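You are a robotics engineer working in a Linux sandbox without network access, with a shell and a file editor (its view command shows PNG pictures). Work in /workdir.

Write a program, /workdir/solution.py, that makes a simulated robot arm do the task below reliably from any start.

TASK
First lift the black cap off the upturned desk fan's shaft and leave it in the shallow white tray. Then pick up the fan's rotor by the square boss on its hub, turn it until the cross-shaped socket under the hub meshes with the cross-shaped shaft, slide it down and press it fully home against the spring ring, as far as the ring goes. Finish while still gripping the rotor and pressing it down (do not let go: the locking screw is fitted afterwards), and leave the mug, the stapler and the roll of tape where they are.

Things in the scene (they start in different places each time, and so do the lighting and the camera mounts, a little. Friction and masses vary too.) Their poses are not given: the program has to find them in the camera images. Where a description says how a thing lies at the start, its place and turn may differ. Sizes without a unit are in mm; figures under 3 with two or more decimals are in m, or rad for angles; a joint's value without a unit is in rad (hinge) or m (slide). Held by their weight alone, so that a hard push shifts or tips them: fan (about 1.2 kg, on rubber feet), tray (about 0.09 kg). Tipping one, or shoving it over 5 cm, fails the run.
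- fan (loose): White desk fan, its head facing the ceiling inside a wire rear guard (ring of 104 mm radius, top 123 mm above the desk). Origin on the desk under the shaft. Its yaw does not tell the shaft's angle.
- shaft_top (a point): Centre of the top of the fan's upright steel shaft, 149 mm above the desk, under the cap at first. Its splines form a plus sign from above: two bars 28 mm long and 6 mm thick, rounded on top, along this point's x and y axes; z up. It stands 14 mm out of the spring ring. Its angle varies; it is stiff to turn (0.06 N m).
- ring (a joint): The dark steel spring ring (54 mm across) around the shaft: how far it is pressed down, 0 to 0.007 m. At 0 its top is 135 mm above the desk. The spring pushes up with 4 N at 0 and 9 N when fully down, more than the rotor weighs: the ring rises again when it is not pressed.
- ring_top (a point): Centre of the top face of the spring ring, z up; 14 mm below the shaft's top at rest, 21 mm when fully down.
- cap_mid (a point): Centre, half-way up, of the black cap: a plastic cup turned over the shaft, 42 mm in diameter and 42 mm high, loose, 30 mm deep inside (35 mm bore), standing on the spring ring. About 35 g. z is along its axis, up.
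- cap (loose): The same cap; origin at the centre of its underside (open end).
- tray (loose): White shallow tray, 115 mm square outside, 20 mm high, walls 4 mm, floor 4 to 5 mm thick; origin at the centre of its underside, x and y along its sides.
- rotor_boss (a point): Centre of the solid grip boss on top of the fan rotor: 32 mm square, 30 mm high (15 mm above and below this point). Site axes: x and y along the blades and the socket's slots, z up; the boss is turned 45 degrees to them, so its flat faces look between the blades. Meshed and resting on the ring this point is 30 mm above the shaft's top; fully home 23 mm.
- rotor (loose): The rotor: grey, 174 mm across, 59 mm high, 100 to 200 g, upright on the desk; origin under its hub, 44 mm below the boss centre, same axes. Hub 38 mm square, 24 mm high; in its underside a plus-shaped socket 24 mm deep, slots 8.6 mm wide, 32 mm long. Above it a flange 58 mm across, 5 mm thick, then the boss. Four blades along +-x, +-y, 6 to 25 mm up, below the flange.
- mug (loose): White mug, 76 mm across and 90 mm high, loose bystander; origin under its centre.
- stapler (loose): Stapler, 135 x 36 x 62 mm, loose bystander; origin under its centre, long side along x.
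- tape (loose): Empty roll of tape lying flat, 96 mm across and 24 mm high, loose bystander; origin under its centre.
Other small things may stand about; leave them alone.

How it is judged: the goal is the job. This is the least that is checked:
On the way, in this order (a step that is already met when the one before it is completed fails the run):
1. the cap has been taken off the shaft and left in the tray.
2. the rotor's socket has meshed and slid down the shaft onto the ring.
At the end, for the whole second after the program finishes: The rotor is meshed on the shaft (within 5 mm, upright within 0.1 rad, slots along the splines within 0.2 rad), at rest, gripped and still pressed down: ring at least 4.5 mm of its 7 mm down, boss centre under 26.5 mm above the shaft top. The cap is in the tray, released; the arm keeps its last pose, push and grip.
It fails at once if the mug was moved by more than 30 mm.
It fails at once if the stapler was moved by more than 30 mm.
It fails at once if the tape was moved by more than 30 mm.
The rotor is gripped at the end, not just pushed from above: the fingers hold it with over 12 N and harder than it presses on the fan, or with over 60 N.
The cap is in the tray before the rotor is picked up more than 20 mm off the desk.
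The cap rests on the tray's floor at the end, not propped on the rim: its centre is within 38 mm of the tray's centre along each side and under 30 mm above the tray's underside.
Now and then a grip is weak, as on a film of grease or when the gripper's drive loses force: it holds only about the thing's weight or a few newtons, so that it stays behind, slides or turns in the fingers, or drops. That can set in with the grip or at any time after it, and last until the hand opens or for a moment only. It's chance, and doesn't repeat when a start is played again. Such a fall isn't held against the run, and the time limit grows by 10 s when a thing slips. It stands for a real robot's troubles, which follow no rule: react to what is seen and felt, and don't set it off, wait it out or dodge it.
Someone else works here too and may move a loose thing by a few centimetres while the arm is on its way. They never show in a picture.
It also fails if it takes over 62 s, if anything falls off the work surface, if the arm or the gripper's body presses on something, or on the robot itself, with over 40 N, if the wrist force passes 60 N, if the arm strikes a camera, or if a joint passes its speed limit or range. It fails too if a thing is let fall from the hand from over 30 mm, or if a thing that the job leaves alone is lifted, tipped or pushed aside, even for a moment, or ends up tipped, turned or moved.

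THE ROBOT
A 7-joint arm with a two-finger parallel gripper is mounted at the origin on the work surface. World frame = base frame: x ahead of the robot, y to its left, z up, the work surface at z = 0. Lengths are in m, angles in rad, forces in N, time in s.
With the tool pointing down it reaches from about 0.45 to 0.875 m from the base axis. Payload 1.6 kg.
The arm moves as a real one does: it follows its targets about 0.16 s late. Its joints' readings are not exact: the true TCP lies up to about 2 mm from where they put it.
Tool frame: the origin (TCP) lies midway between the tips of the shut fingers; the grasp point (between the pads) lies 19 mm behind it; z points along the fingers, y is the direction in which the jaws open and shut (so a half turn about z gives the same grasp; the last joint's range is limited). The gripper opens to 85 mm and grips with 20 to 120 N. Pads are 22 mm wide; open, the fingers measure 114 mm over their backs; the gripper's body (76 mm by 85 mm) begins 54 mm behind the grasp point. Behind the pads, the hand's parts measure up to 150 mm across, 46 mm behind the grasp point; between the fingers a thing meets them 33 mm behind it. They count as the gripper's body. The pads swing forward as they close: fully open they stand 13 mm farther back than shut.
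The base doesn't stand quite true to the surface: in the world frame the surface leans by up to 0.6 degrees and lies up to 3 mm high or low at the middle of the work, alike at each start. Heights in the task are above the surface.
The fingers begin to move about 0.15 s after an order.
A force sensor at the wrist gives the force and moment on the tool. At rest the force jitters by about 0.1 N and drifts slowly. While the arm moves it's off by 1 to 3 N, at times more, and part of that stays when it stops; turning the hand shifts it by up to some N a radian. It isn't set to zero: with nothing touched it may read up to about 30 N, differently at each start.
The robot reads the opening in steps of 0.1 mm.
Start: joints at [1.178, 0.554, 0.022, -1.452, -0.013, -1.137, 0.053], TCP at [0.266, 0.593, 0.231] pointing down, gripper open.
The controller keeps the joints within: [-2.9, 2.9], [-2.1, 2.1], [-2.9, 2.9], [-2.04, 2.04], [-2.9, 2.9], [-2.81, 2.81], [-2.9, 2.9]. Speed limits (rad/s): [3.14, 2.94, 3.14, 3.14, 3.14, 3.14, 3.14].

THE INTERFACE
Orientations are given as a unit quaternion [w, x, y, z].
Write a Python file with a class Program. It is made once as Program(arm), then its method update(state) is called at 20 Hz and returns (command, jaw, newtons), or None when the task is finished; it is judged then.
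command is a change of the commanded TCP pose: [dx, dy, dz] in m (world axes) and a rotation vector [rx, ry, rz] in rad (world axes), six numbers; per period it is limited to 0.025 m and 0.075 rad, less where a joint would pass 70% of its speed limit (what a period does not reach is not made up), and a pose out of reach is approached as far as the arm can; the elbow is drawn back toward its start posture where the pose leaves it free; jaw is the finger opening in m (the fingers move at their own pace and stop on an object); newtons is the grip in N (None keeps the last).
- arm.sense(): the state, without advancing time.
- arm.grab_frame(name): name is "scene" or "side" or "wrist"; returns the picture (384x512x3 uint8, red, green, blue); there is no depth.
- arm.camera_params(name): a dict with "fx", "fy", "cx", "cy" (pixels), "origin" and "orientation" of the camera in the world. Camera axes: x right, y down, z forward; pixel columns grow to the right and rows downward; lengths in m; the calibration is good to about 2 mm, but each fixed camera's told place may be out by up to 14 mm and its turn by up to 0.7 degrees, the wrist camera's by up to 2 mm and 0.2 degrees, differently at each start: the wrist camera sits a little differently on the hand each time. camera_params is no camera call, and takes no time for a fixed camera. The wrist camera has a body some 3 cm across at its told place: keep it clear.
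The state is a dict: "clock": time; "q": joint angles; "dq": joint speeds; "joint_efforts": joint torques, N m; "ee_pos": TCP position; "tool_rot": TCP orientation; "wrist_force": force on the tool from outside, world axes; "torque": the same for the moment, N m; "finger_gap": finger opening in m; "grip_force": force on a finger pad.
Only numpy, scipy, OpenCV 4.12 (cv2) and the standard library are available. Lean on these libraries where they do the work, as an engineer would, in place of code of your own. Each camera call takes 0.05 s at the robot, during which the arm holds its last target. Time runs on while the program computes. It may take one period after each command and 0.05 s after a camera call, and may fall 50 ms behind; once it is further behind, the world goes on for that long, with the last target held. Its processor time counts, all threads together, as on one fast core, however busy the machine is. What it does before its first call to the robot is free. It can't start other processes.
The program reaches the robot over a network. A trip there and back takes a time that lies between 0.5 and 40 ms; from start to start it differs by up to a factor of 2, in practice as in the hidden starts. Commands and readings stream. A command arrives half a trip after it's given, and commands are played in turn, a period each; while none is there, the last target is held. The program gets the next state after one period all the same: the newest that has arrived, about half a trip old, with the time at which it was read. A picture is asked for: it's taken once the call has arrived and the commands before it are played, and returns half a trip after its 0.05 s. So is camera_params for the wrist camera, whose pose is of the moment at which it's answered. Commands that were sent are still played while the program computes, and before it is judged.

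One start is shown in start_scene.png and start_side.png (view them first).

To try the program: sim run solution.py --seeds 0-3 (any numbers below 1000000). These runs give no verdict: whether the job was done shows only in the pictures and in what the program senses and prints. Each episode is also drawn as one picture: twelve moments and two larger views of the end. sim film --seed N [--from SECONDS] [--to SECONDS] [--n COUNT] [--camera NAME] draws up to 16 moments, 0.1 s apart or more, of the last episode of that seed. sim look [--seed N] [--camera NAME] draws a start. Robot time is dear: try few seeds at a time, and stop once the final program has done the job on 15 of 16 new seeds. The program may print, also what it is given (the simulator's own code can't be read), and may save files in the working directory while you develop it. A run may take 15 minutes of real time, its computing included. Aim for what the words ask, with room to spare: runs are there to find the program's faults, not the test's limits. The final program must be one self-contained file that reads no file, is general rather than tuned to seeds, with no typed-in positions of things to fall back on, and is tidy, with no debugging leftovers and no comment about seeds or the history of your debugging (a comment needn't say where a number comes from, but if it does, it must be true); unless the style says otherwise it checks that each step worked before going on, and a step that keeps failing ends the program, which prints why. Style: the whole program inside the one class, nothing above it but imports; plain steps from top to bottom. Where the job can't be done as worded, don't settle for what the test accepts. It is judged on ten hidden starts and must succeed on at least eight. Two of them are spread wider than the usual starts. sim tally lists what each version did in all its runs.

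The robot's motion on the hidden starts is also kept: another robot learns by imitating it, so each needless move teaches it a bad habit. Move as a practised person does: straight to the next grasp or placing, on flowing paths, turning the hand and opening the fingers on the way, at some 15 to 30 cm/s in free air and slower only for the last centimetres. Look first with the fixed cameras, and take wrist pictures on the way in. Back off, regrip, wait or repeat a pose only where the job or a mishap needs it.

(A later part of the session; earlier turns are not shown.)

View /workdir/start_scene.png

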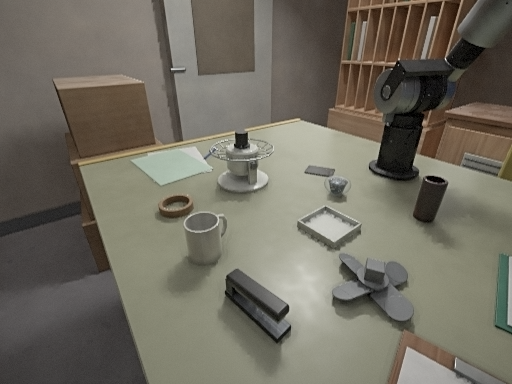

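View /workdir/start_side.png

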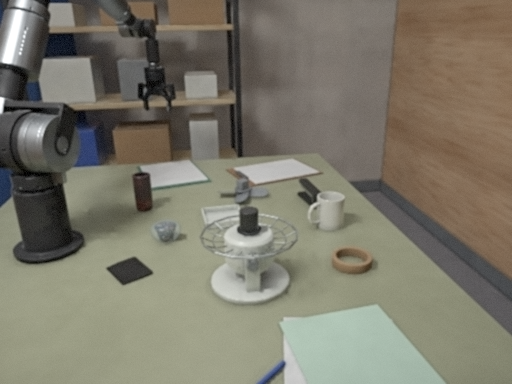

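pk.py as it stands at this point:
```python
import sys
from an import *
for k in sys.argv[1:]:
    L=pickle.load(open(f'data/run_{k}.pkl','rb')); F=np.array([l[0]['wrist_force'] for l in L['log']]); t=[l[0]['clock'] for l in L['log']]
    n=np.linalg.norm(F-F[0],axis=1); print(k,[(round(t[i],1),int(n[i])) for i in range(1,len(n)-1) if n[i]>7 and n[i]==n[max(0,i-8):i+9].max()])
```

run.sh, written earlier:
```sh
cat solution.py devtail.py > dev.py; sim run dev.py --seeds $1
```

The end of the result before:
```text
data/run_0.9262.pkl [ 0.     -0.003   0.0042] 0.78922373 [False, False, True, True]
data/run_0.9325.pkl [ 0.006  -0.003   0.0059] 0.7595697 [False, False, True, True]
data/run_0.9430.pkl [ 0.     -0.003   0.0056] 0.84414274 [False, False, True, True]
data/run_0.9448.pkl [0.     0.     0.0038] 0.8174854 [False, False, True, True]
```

```bash
cd /workdir; bash run.sh 4-11 > out.txt; grep -v drawn out.txt; python3 pk.py $(grep -o 'log 0.*' out.txt | cut -c5-)
```

```text
seed 4: ran (17.9 s, 0.06 s of it while the program computed)
  peaks (forces smoothed over 0.04 s; joint_speed as a share of its limit): {'wrist_N': 27.93, 'joint_speed': 0.18}
  printed:
    rough [0.592 0.24  0.135] [0.616 0.054 0.   ] [ 0.49 -0.3   0.  ]
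    2.06 v0 capped [586.2 238.1 130.5] [0. 0. 0.] 0.98 16ms
    2.52 v1 capped [584.4 239.1 129. ] [0. 0. 0.] 0.90 35ms
    4.43 v2 ring [584.5 240.4 133.9] [0. 0. 0.] 0.98 15ms
       shaft True -0.049
    4.95 v3 cap [610.4  89.  150.7] [-0.001 -0.003 -0.001] 1.00 31ms
       held [-0.  -0.9 14.3] [-0.  0. -1.]
    4.95 v3 tray [624.6  57.   -8. ] [0.    0.    0.136] 0.73 39ms
    5.42 v4 cap [619.6  61.3  73. ] [-0.001  0.    -0.   ] 1.00 19ms
       held [-0.  -0.9 14.3] [ 0.  0. -1.]
    5.42 v4 tray [624.1  60.1  -6.6] [0.    0.    0.137] 1.00 27ms
       spot_cap [0.63006141 0.06609621 0.002     ]
    8.84 v6 rotor [ 494.6 -288.3   -7.3] [0.   0.   0.54] 0.88 43ms
    9.36 v7 rotor [ 495.3 -286.6   -8.1] [0.    0.    0.544] 0.86 35ms
    10.97 v8 rotor [ 494.3 -285.3   68.3] [ 0.001  0.002 -1.028] 0.75 23ms
       held [-0.8 -1.  31.9] [-0.  0. -1.]
    13.09 v9 rotor [540.6 173.9 199.8] [ 0.    -0.    -0.054] 0.66 23ms
       held [-0.3 -1.  32.9] [-0.  0. -1.]
    13.09 v9 ring [584.8 242.  133.6] [0. 0. 0.] 0.87 23ms
       shaft True -0.049
    16.60 v10 rotor [585.  241.8 127.3] [ 0.001 -0.003 -0.058] 0.61 19ms
       held [-0.4 -1.  32.1] [ 0. -0. -1.]
    Done: the cap is in the tray, and the rotor is gripped and pressed home.
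    log 0.9415
seed 5: ran (19.05 s, 0.07 s of it while the program computed)
  peaks (forces smoothed over 0.04 s; joint_speed as a share of its limit): {'wrist_N': 20.59, 'joint_speed': 0.21}
  printed:
    rough [ 0.508 -0.306  0.135] [ 0.49  -0.036  0.   ] [0.574 0.258 0.   ]
    3.77 v0 capped [ 513.3 -302.2  129. ] [0. 0. 0.] 0.76 47ms
    4.23 v1 capped [ 513.1 -301.7  129. ] [0. 0. 0.] 0.70 31ms
    6.15 v2 ring [ 511.4 -298.2  127.3] [0. 0. 0.] 0.98 35ms
       shaft True 0.49
    6.96 v3 cap [492.7 -64.8 146.2] [-0.001 -0.002  0.003] 0.97 31ms
       held [-3.5 -0.4 15.1] [-0.  0. -1.]
    6.96 v3 tray [505.  -26.4  -5.8] [0.    0.    0.002] 0.81 43ms
    7.42 v4 cap [498.4 -32.4  73.5] [-0.001  0.    -0.   ] 1.00 24ms
       held [-3.4 -0.5 14.9] [ 0.  0. -1.]
    7.42 v4 tray [505.2 -28.8  -5.4] [0.    0.    0.002] 1.00 31ms
       spot_cap [ 0.50815057 -0.03781649  0.002     ]
    10.55 v6 rotor [576.4 259.2  -0.9] [0.    0.    0.544] 0.85 23ms
    11.02 v7 rotor [576.4 258.4  -1.6] [0.    0.    0.541] 0.81 28ms
    12.63 v8 rotor [576.2 259.   75.4] [-0.001 -0.    -1.033] 0.77 28ms
       held [-0.4 -0.5 31.8] [ 0.  0. -1.]
    14.79 v9 rotor [ 530.5 -213.6  196.6] [ 0.002  0.002 -2.624] 0.72 39ms
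       held [-0.2 -0.5 31.4] [ 0.  0. -1.]
    14.79 v9 ring [ 511.1 -300.8  127.7] [0. 0. 0.] 0.98 31ms
       shaft True 0.49
    17.75 v10 rotor [ 511.6 -301.   122.7] [ 0.001 -0.    -2.654] 0.67 31ms
       held [-0.4 -0.5 31.3] [ 0. -0. -1.]
    Done: the cap is in the tray, and the rotor is gripped and pressed home.
    log 0.9364
seed 6: ran (17.67 s, 0.05 s of it while the program computed)
  peaks (forces smoothed over 0.04 s; joint_speed as a share of its limit): {'wrist_N': 14.82, 'joint_speed': 0.3}
  printed:
    rough [0.484 0.276 0.135] [ 0.502 -0.066  0.   ] [ 0.646 -0.3    0.   ]
    1.69 v0 capped [478.1 291.2 137.9] [0. 0. 0.] 0.85 23ms
    2.11 v1 capped [477.1 292.2 136.1] [0. 0. 0.] 0.98 19ms
    4.08 v2 ring [477.5 290.9 136.3] [0. 0. 0.] 0.96 24ms
       shaft True 0.602
    5.24 v3 cap [499.8 -41.5 146.5] [-0.001 -0.004 -0.001] 0.97 27ms
       held [-2.4 -0.2 14.7] [ 0.  0. -1.]
    5.24 v3 tray [496.5 -79.   -3.4] [ 0.     0.    -0.082] 1.00 35ms
    5.65 v4 cap [498.5 -69.3  83.9] [-0.001 -0.002  0.001] 1.00 15ms
       held [-2.3 -0.3 14.6] [ 0.  0. -1.]
    5.65 v4 tray [496.6 -76.3  -2.8] [ 0.     0.    -0.081] 1.00 27ms
       spot_cap [ 0.49964556 -0.07331162  0.002     ]
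    8.72 v6 rotor [ 638.9 -311.2   -2.5] [0.    0.    0.524] 0.79 27ms
    9.18 v7 rotor [ 638.9 -311.4   -2.6] [0.    0.    0.524] 0.75 20ms
    10.79 v8 rotor [ 639.1 -310.6   75.6] [ 0.    -0.    -1.048] 0.76 26ms
       held [ 0.1 -0.8 31.5] [-0. -0. -1.]
    13.21 v9 rotor [476.6 207.9 204. ] [-0.001 -0.001  0.576] 0.64 23ms
       held [ 0.1 -0.7 31.9] [ 0. -0. -1.]
    13.21 v9 ring [477.  293.8 136.6] [0. 0. 0.] 0.83 23ms
       shaft True 0.602
    16.38 v10 rotor [477.4 294.1 130.8] [-0.    -0.002  0.601] 0.58 23ms
       held [ 0.3 -0.6 31.6] [ 0. -0. -1.]
    Done: the cap is in the tray, and the rotor is gripped and pressed home.
    log 0.9298
seed 7: ran (19.4 s)
  peaks (forces smoothed over 0.04 s; joint_speed as a share of its limit): {'wrist_N': 21.16, 'joint_speed': 0.34}
  printed:
    rough [ 0.406 -0.114  0.135] [ 0.598 -0.024  0.   ] [0.58  0.318 0.   ]
    3.05 v0 capped [ 410.9 -125.   130. ] [0. 0. 0.] 0.90 23ms
    3.51 v1 capped [ 410.9 -123.3  129. ] [0. 0. 0.] 0.84 24ms
    5.42 v2 ring [ 411.8 -123.3  131.5] [0. 0. 0.] 1.00 35ms
       shaft False False
    6.03 v3 cap [569.3 -36.3 147.5] [0.    0.    0.002] 0.91 27ms
       held [-1.3 -1.5 13.9] [-0.  0. -1.]
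    6.03 v3 tray [607.1 -27.9  -4. ] [0.    0.    0.096] 1.00 35ms
    6.45 v4 cap [598.6 -26.8  84.2] [-0.001 -0.002  0.001] 1.00 24ms
       held [-1.4 -1.5 14.1] [-0.  0. -1.]
    6.45 v4 tray [606.8 -28.8  -4.8] [0.    0.    0.097] 1.00 43ms
       spot_cap [ 0.60379382 -0.03183012  0.002     ]
    9.87 v6 rotor [589.4 312.2   2.8] [0.    0.    0.383] 0.82 31ms
    10.28 v7 rotor [589.4 312.6   1.2] [0.    0.    0.383] 0.82 19ms
    11.90 v8 rotor [589.4 314.2  64.9] [-0.002 -0.    -1.191] 0.60 43ms
       held [-0.3 -1.9 31.3] [ 0.  0. -1.]
    13.76 v9 rotor [437.5 -42.1 191.7] [ 0.     0.    -2.551] 0.69 39ms
       held [-0.6 -1.4 35.1] [ 0.  0. -1.]
    13.76 v9 ring [ 412.8 -124.7  130.4] [0. 0. 0.] 1.00 27ms
       shaft True -0.415
    14.37 v10 rotor [395.6 -73.2 214.2] [ 0.002  0.004 -2.228] 0.60 27ms
       held [-0.7 -1.4 34.8] [-0.  0. -1.]
    14.37 v10 ring [ 412.4 -124.   131.2] [0. 0. 0.] 0.75 27ms
       shaft True -0.416
    14.53 v11 rotor [393.3 -73.5 215.4] [ 0.001  0.002 -2.102] 0.74 28ms
       held [-0.7 -1.4 34.8] [-0.  0. -1.]
    14.53 v11 ring [ 412.1 -123.9  132. ] [0. 0. 0.] 0.82 23ms
       shaft True -0.411
    18.10 v12 rotor [ 412.4 -124.5  125. ] [ 0.001  0.    -1.985] 0.71 27ms
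       held [-0.8 -1.3 34.5] [-0.  0. -1.]
    Done: the cap is in the tray, and the rotor is gripped and pressed home.
    log 0.9184
seed 8: ran (17.31 s)
  peaks (forces smoothed over 0.04 s; joint_speed as a share of its limit): {'wrist_N': 18.39, 'joint_speed': 0.23}; upsets: ['tray was moved 16 mm at 5.1 s']
  printed:
    rough [0.508 0.27  0.135] [ 0.496 -0.12   0.   ] [ 0.586 -0.306  0.   ]
    1.74 v0 capped [495.7 270.8 134.7] [0. 0. 0.] 0.98 23ms
    2.15 v1 capped [494.  272.7 133.9] [0. 0. 0.] 0.98 23ms
    4.11 v2 ring [494.  273.  134.2] [0. 0. 0.] 0.94 19ms
       shaft True -0.134
    5.37 v3 cap [494.  -89.9 146.8] [-0.002 -0.002 -0.001] 0.91 27ms
       held [-1.1 -1.7 13.1] [ 0.  0. -1.]
    5.37 v3 tray [505.8 -95.4  -5.2] [0.    0.    0.032] 1.00 32ms
    5.83 v4 cap [ 499.6 -104.2   76.6] [-0.001 -0.001 -0.001] 0.97 23ms
       held [-1.  -1.6 13. ] [ 0.  0. -1.]
    5.83 v4 tray [505.7 -94.   -4.9] [0.    0.    0.031] 1.00 27ms
       spot_cap [ 0.50872644 -0.08804153  0.002     ]
    8.75 v6 rotor [ 587.3 -297.4   -3.2] [0.    0.    0.937] 0.84 19ms
    9.22 v7 rotor [ 587.1 -295.3   -5.4] [0.    0.    0.945] 0.84 35ms
    10.83 v8 rotor [ 586.3 -293.6   73.5] [ 0.     0.    -0.626] 0.61 27ms
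       held [-0.4 -1.6 30.5] [-0.  0. -1.]
    13.15 v9 rotor [458.5 207.7 204.1] [ 0.002 -0.003 -0.149] 0.65 19ms
       held [-0.5 -1.6 29.6] [ 0. -0. -1.]
    13.15 v9 ring [494.  276.7 133.7] [0. 0. 0.] 1.00 20ms
       shaft True -0.124
    16.01 v10 rotor [494.5 275.9 129.9] [ 0.002 -0.002 -0.125] 0.57 15ms
       held [-0.6 -1.6 29.5] [ 0. -0. -1.]
    Done: the cap is in the tray, and the rotor is gripped and pressed home.
    log 0.9642
seed 9: ran (17.62 s, 0.07 s of it while the program computed)
  peaks (forces smoothed over 0.04 s; joint_speed as a share of its limit): {'wrist_N': 22.79, 'joint_speed': 0.22}; upsets: ['tray was moved 22 mm at 5.9 s']
  printed:
    rough [ 0.424 -0.102  0.135] [ 0.634 -0.084  0.   ] [0.46  0.204 0.   ]
    3.07 v0 capped [ 426.  -104.1  129.6] [0. 0. 0.] 1.00 31ms
    3.53 v1 capped [ 426.8 -101.8  129. ] [0. 0. 0.] 0.90 43ms
    5.45 v2 ring [ 352.8 -158.6  132.8] [0. 0. 0.] 0.33 28ms
       shaft False False
    6.07 v3 cap [601.9 -84.5 149. ] [-0.001 -0.001  0.001] 0.94 27ms
       held [-2.2 -0.1 12.9] [ 0.  0. -1.]
    6.07 v3 tray [629.1 -99.3  -5.8] [0.    0.    0.068] 1.00 27ms
    6.53 v4 cap [626.5 -91.2  76.6] [-0.    -0.002 -0.   ] 1.00 11ms
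       held [-2.3 -0.1 13. ] [ 0. -0. -1.]
    6.53 v4 tray [627.3 -99.6  -5.3] [0.    0.    0.068] 1.00 32ms
       spot_cap [ 0.63027517 -0.10559254  0.002     ]
    9.70 v6 rotor [469.  199.4  -0.8] [0.    0.    0.264] 0.62 37ms
    10.17 v7 rotor [469.8 199.4  -1.3] [0.    0.    0.261] 0.84 19ms
    11.78 v8 rotor [469.3 199.8  76.1] [-0.002  0.002 -1.309] 0.68 26ms
       held [-0.3 -0.2 31. ] [ 0. -0. -1.]
    13.05 v9 rotor [444.1 -18.4 194.8] [ 0.001  0.001 -2.404] 0.72 23ms
       held [-0.4 -0.5 31.6] [ 0. -0. -1.]
    13.05 v9 ring [ 426.5 -103.3  131.6] [0. 0. 0.] 1.00 19ms
       shaft True -0.723
    16.32 v10 rotor [ 426.7 -102.8  125.5] [ 0.     0.    -2.302] 0.63 19ms
       held [-0.6 -0.2 30.4] [ 0. -0. -1.]
    Done: the cap is in the tray, and the rotor is gripped and pressed home.
    log 0.9289
seed 10: ran (17.79 s)
  peaks (forces smoothed over 0.04 s; joint_speed as a share of its limit): {'wrist_N': 14.62, 'joint_speed': 0.17}
  printed:
    rough [0.604 0.252 0.135] [0.634 0.    0.   ] [ 0.502 -0.33   0.   ]
    1.98 v0 capped [600.4 239.7 132.4] [0. 0. 0.] 0.67 23ms
    2.44 v1 capped [599.9 239.1 131.8] [0. 0. 0.] 0.82 27ms
    4.35 v2 ring [599.2 240.  134.2] [0. 0. 0.] 0.71 16ms
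       shaft True -0.024
    5.06 v3 cap [628.   33.6 153.3] [-0.001 -0.003 -0.001] 0.91 27ms
       held [-0.8 -2.2 12.4] [ 0.  0. -1.]
    5.06 v3 tray [635.8 -20.9  -5.5] [0.    0.    0.082] 1.00 31ms
    5.53 v4 cap [632.2  -6.6  76.3] [-0.001  0.001  0.001] 1.00 23ms
       held [-0.6 -2.2 12.3] [ 0.  0. -1.]
    5.53 v4 tray [635.6 -21.4  -6.1] [0.    0.    0.081] 0.97 31ms
       spot_cap [ 0.63861852 -0.02142145  0.002     ]
    8.86 v6 rotor [ 502.7 -346.3   -5.5] [0.    0.    1.006] 0.78 24ms
    9.32 v7 rotor [ 503.2 -345.1   -5.1] [0.    0.    1.004] 0.83 16ms
    10.93 v8 rotor [ 502.4 -342.4   69.6] [ 0.002  0.001 -0.571] 0.75 19ms
       held [-0.2 -2.5 32. ] [-0. -0. -1.]
    13.23 v9 rotor [555.7 171.  201.8] [ 0.    -0.001 -0.027] 0.64 16ms
       held [-0.1 -2.3 32.2] [-0.  0. -1.]
    13.23 v9 ring [599.4 240.9 134.2] [0. 0. 0.] 0.73 16ms
       shaft True -0.025
    16.49 v10 rotor [600.  240.9 128.5] [ 0.    -0.002 -0.025] 0.55 19ms
       held [ 0.  -2.1 31.7] [-0.  0. -1.]
    Done: the cap is in the tray, and the rotor is gripped and pressed home.
    log 0.9293
seed 11: ran (18.42 s)
  peaks (forces smoothed over 0.04 s; joint_speed as a share of its limit): {'wrist_N': 36.61, 'joint_speed': 0.18}
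  printed:
    rough [0.448 0.258 0.135] [0.466 0.006 0.   ] [ 0.448 -0.204  0.   ]
    1.63 v0 capped [446.2 238.7 131.4] [0. 0. 0.] 0.89 23ms
    2.09 v1 capped [444.6 241.4 131.8] [0. 0. 0.] 0.92 24ms
    4.00 v2 ring [444.5 241.9 132.3] [0. 0. 0.] 0.79 27ms
       shaft True 0.643
    4.72 v3 cap [464.2  36.  146.8] [-0.    -0.003 -0.001] 0.97 16ms
       held [-0.9 -0.3 13.4] [ 0.  0. -1.]
    4.72 v3 tray [468.1   5.9  -6.6] [0.    0.    0.009] 0.92 19ms
    5.13 v4 cap [467.1  11.7  82.6] [ 0.001 -0.002  0.002] 1.00 15ms
       held [-0.8 -0.3 13.3] [ 0.  0. -1.]
    5.13 v4 tray [467.8   9.3  -8.2] [0.    0.    0.012] 1.00 16ms
       spot_cap None
    6.8 s, cap: it is not in the tray
    8.01 v6 ring [439.  184.4 135. ] [0. 0. 0.] 0.00 0ms
       shaft False False
       spot_cap [0.4708399  0.01240395 0.002     ]
    9.07 v7 rotor [ 447.2 -211.8   -6.7] [0.    0.    0.807] 0.74 28ms
    9.53 v8 rotor [ 447.7 -210.5   -7.3] [0.    0.    0.818] 0.81 20ms
    11.13 v9 rotor [ 446.5 -210.    67.9] [ 0.001  0.002 -0.755] 0.73 36ms
       held [-0.8 -0.3 30.8] [-0.  0. -1.]
    12.95 v10 rotor [440.3 158.1 198.6] [ 0.    -0.002  0.611] 0.76 27ms
       held [-0.8 -0.5 31.2] [-0. -0. -1.]
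    12.95 v10 ring [444.  245.9 130.5] [0. 0. 0.] 0.79 20ms
       shaft True 0.651
    14.32 v11 rotor [444.7 246.1 147.9] [-0.001 -0.001  0.652] 0.67 28ms
       held [-0.8 -0.4 31.2] [-0. -0. -1.]
    17.12 v12 rotor [444.6 245.6 127.7] [-0.001 -0.002  0.665] 0.68 24ms
       held [-0.7 -0.4 31.1] [ 0. -0. -1.]
    Done: the cap is in the tray, and the rotor is gripped and pressed home.
    log 0.9195
8 run
0.9415 [(10.2, 29), (16.3, 15)]
0.9364 [(8.7, 15), (11.9, 26), (17.5, 20)]
0.9298 [(16.2, 14)]
0.9184 [(11.3, 17), (17.9, 21)]
0.9642 [(7.0, 16), (10.1, 7), (15.6, 18)]
0.9289 [(11.1, 17)]
0.9293 [(6.7, 14), (10.3, 9), (16.4, 14)]
0.9195 [(6.1, 18), (10.4, 41), (14.4, 9), (16.5, 25)]
```

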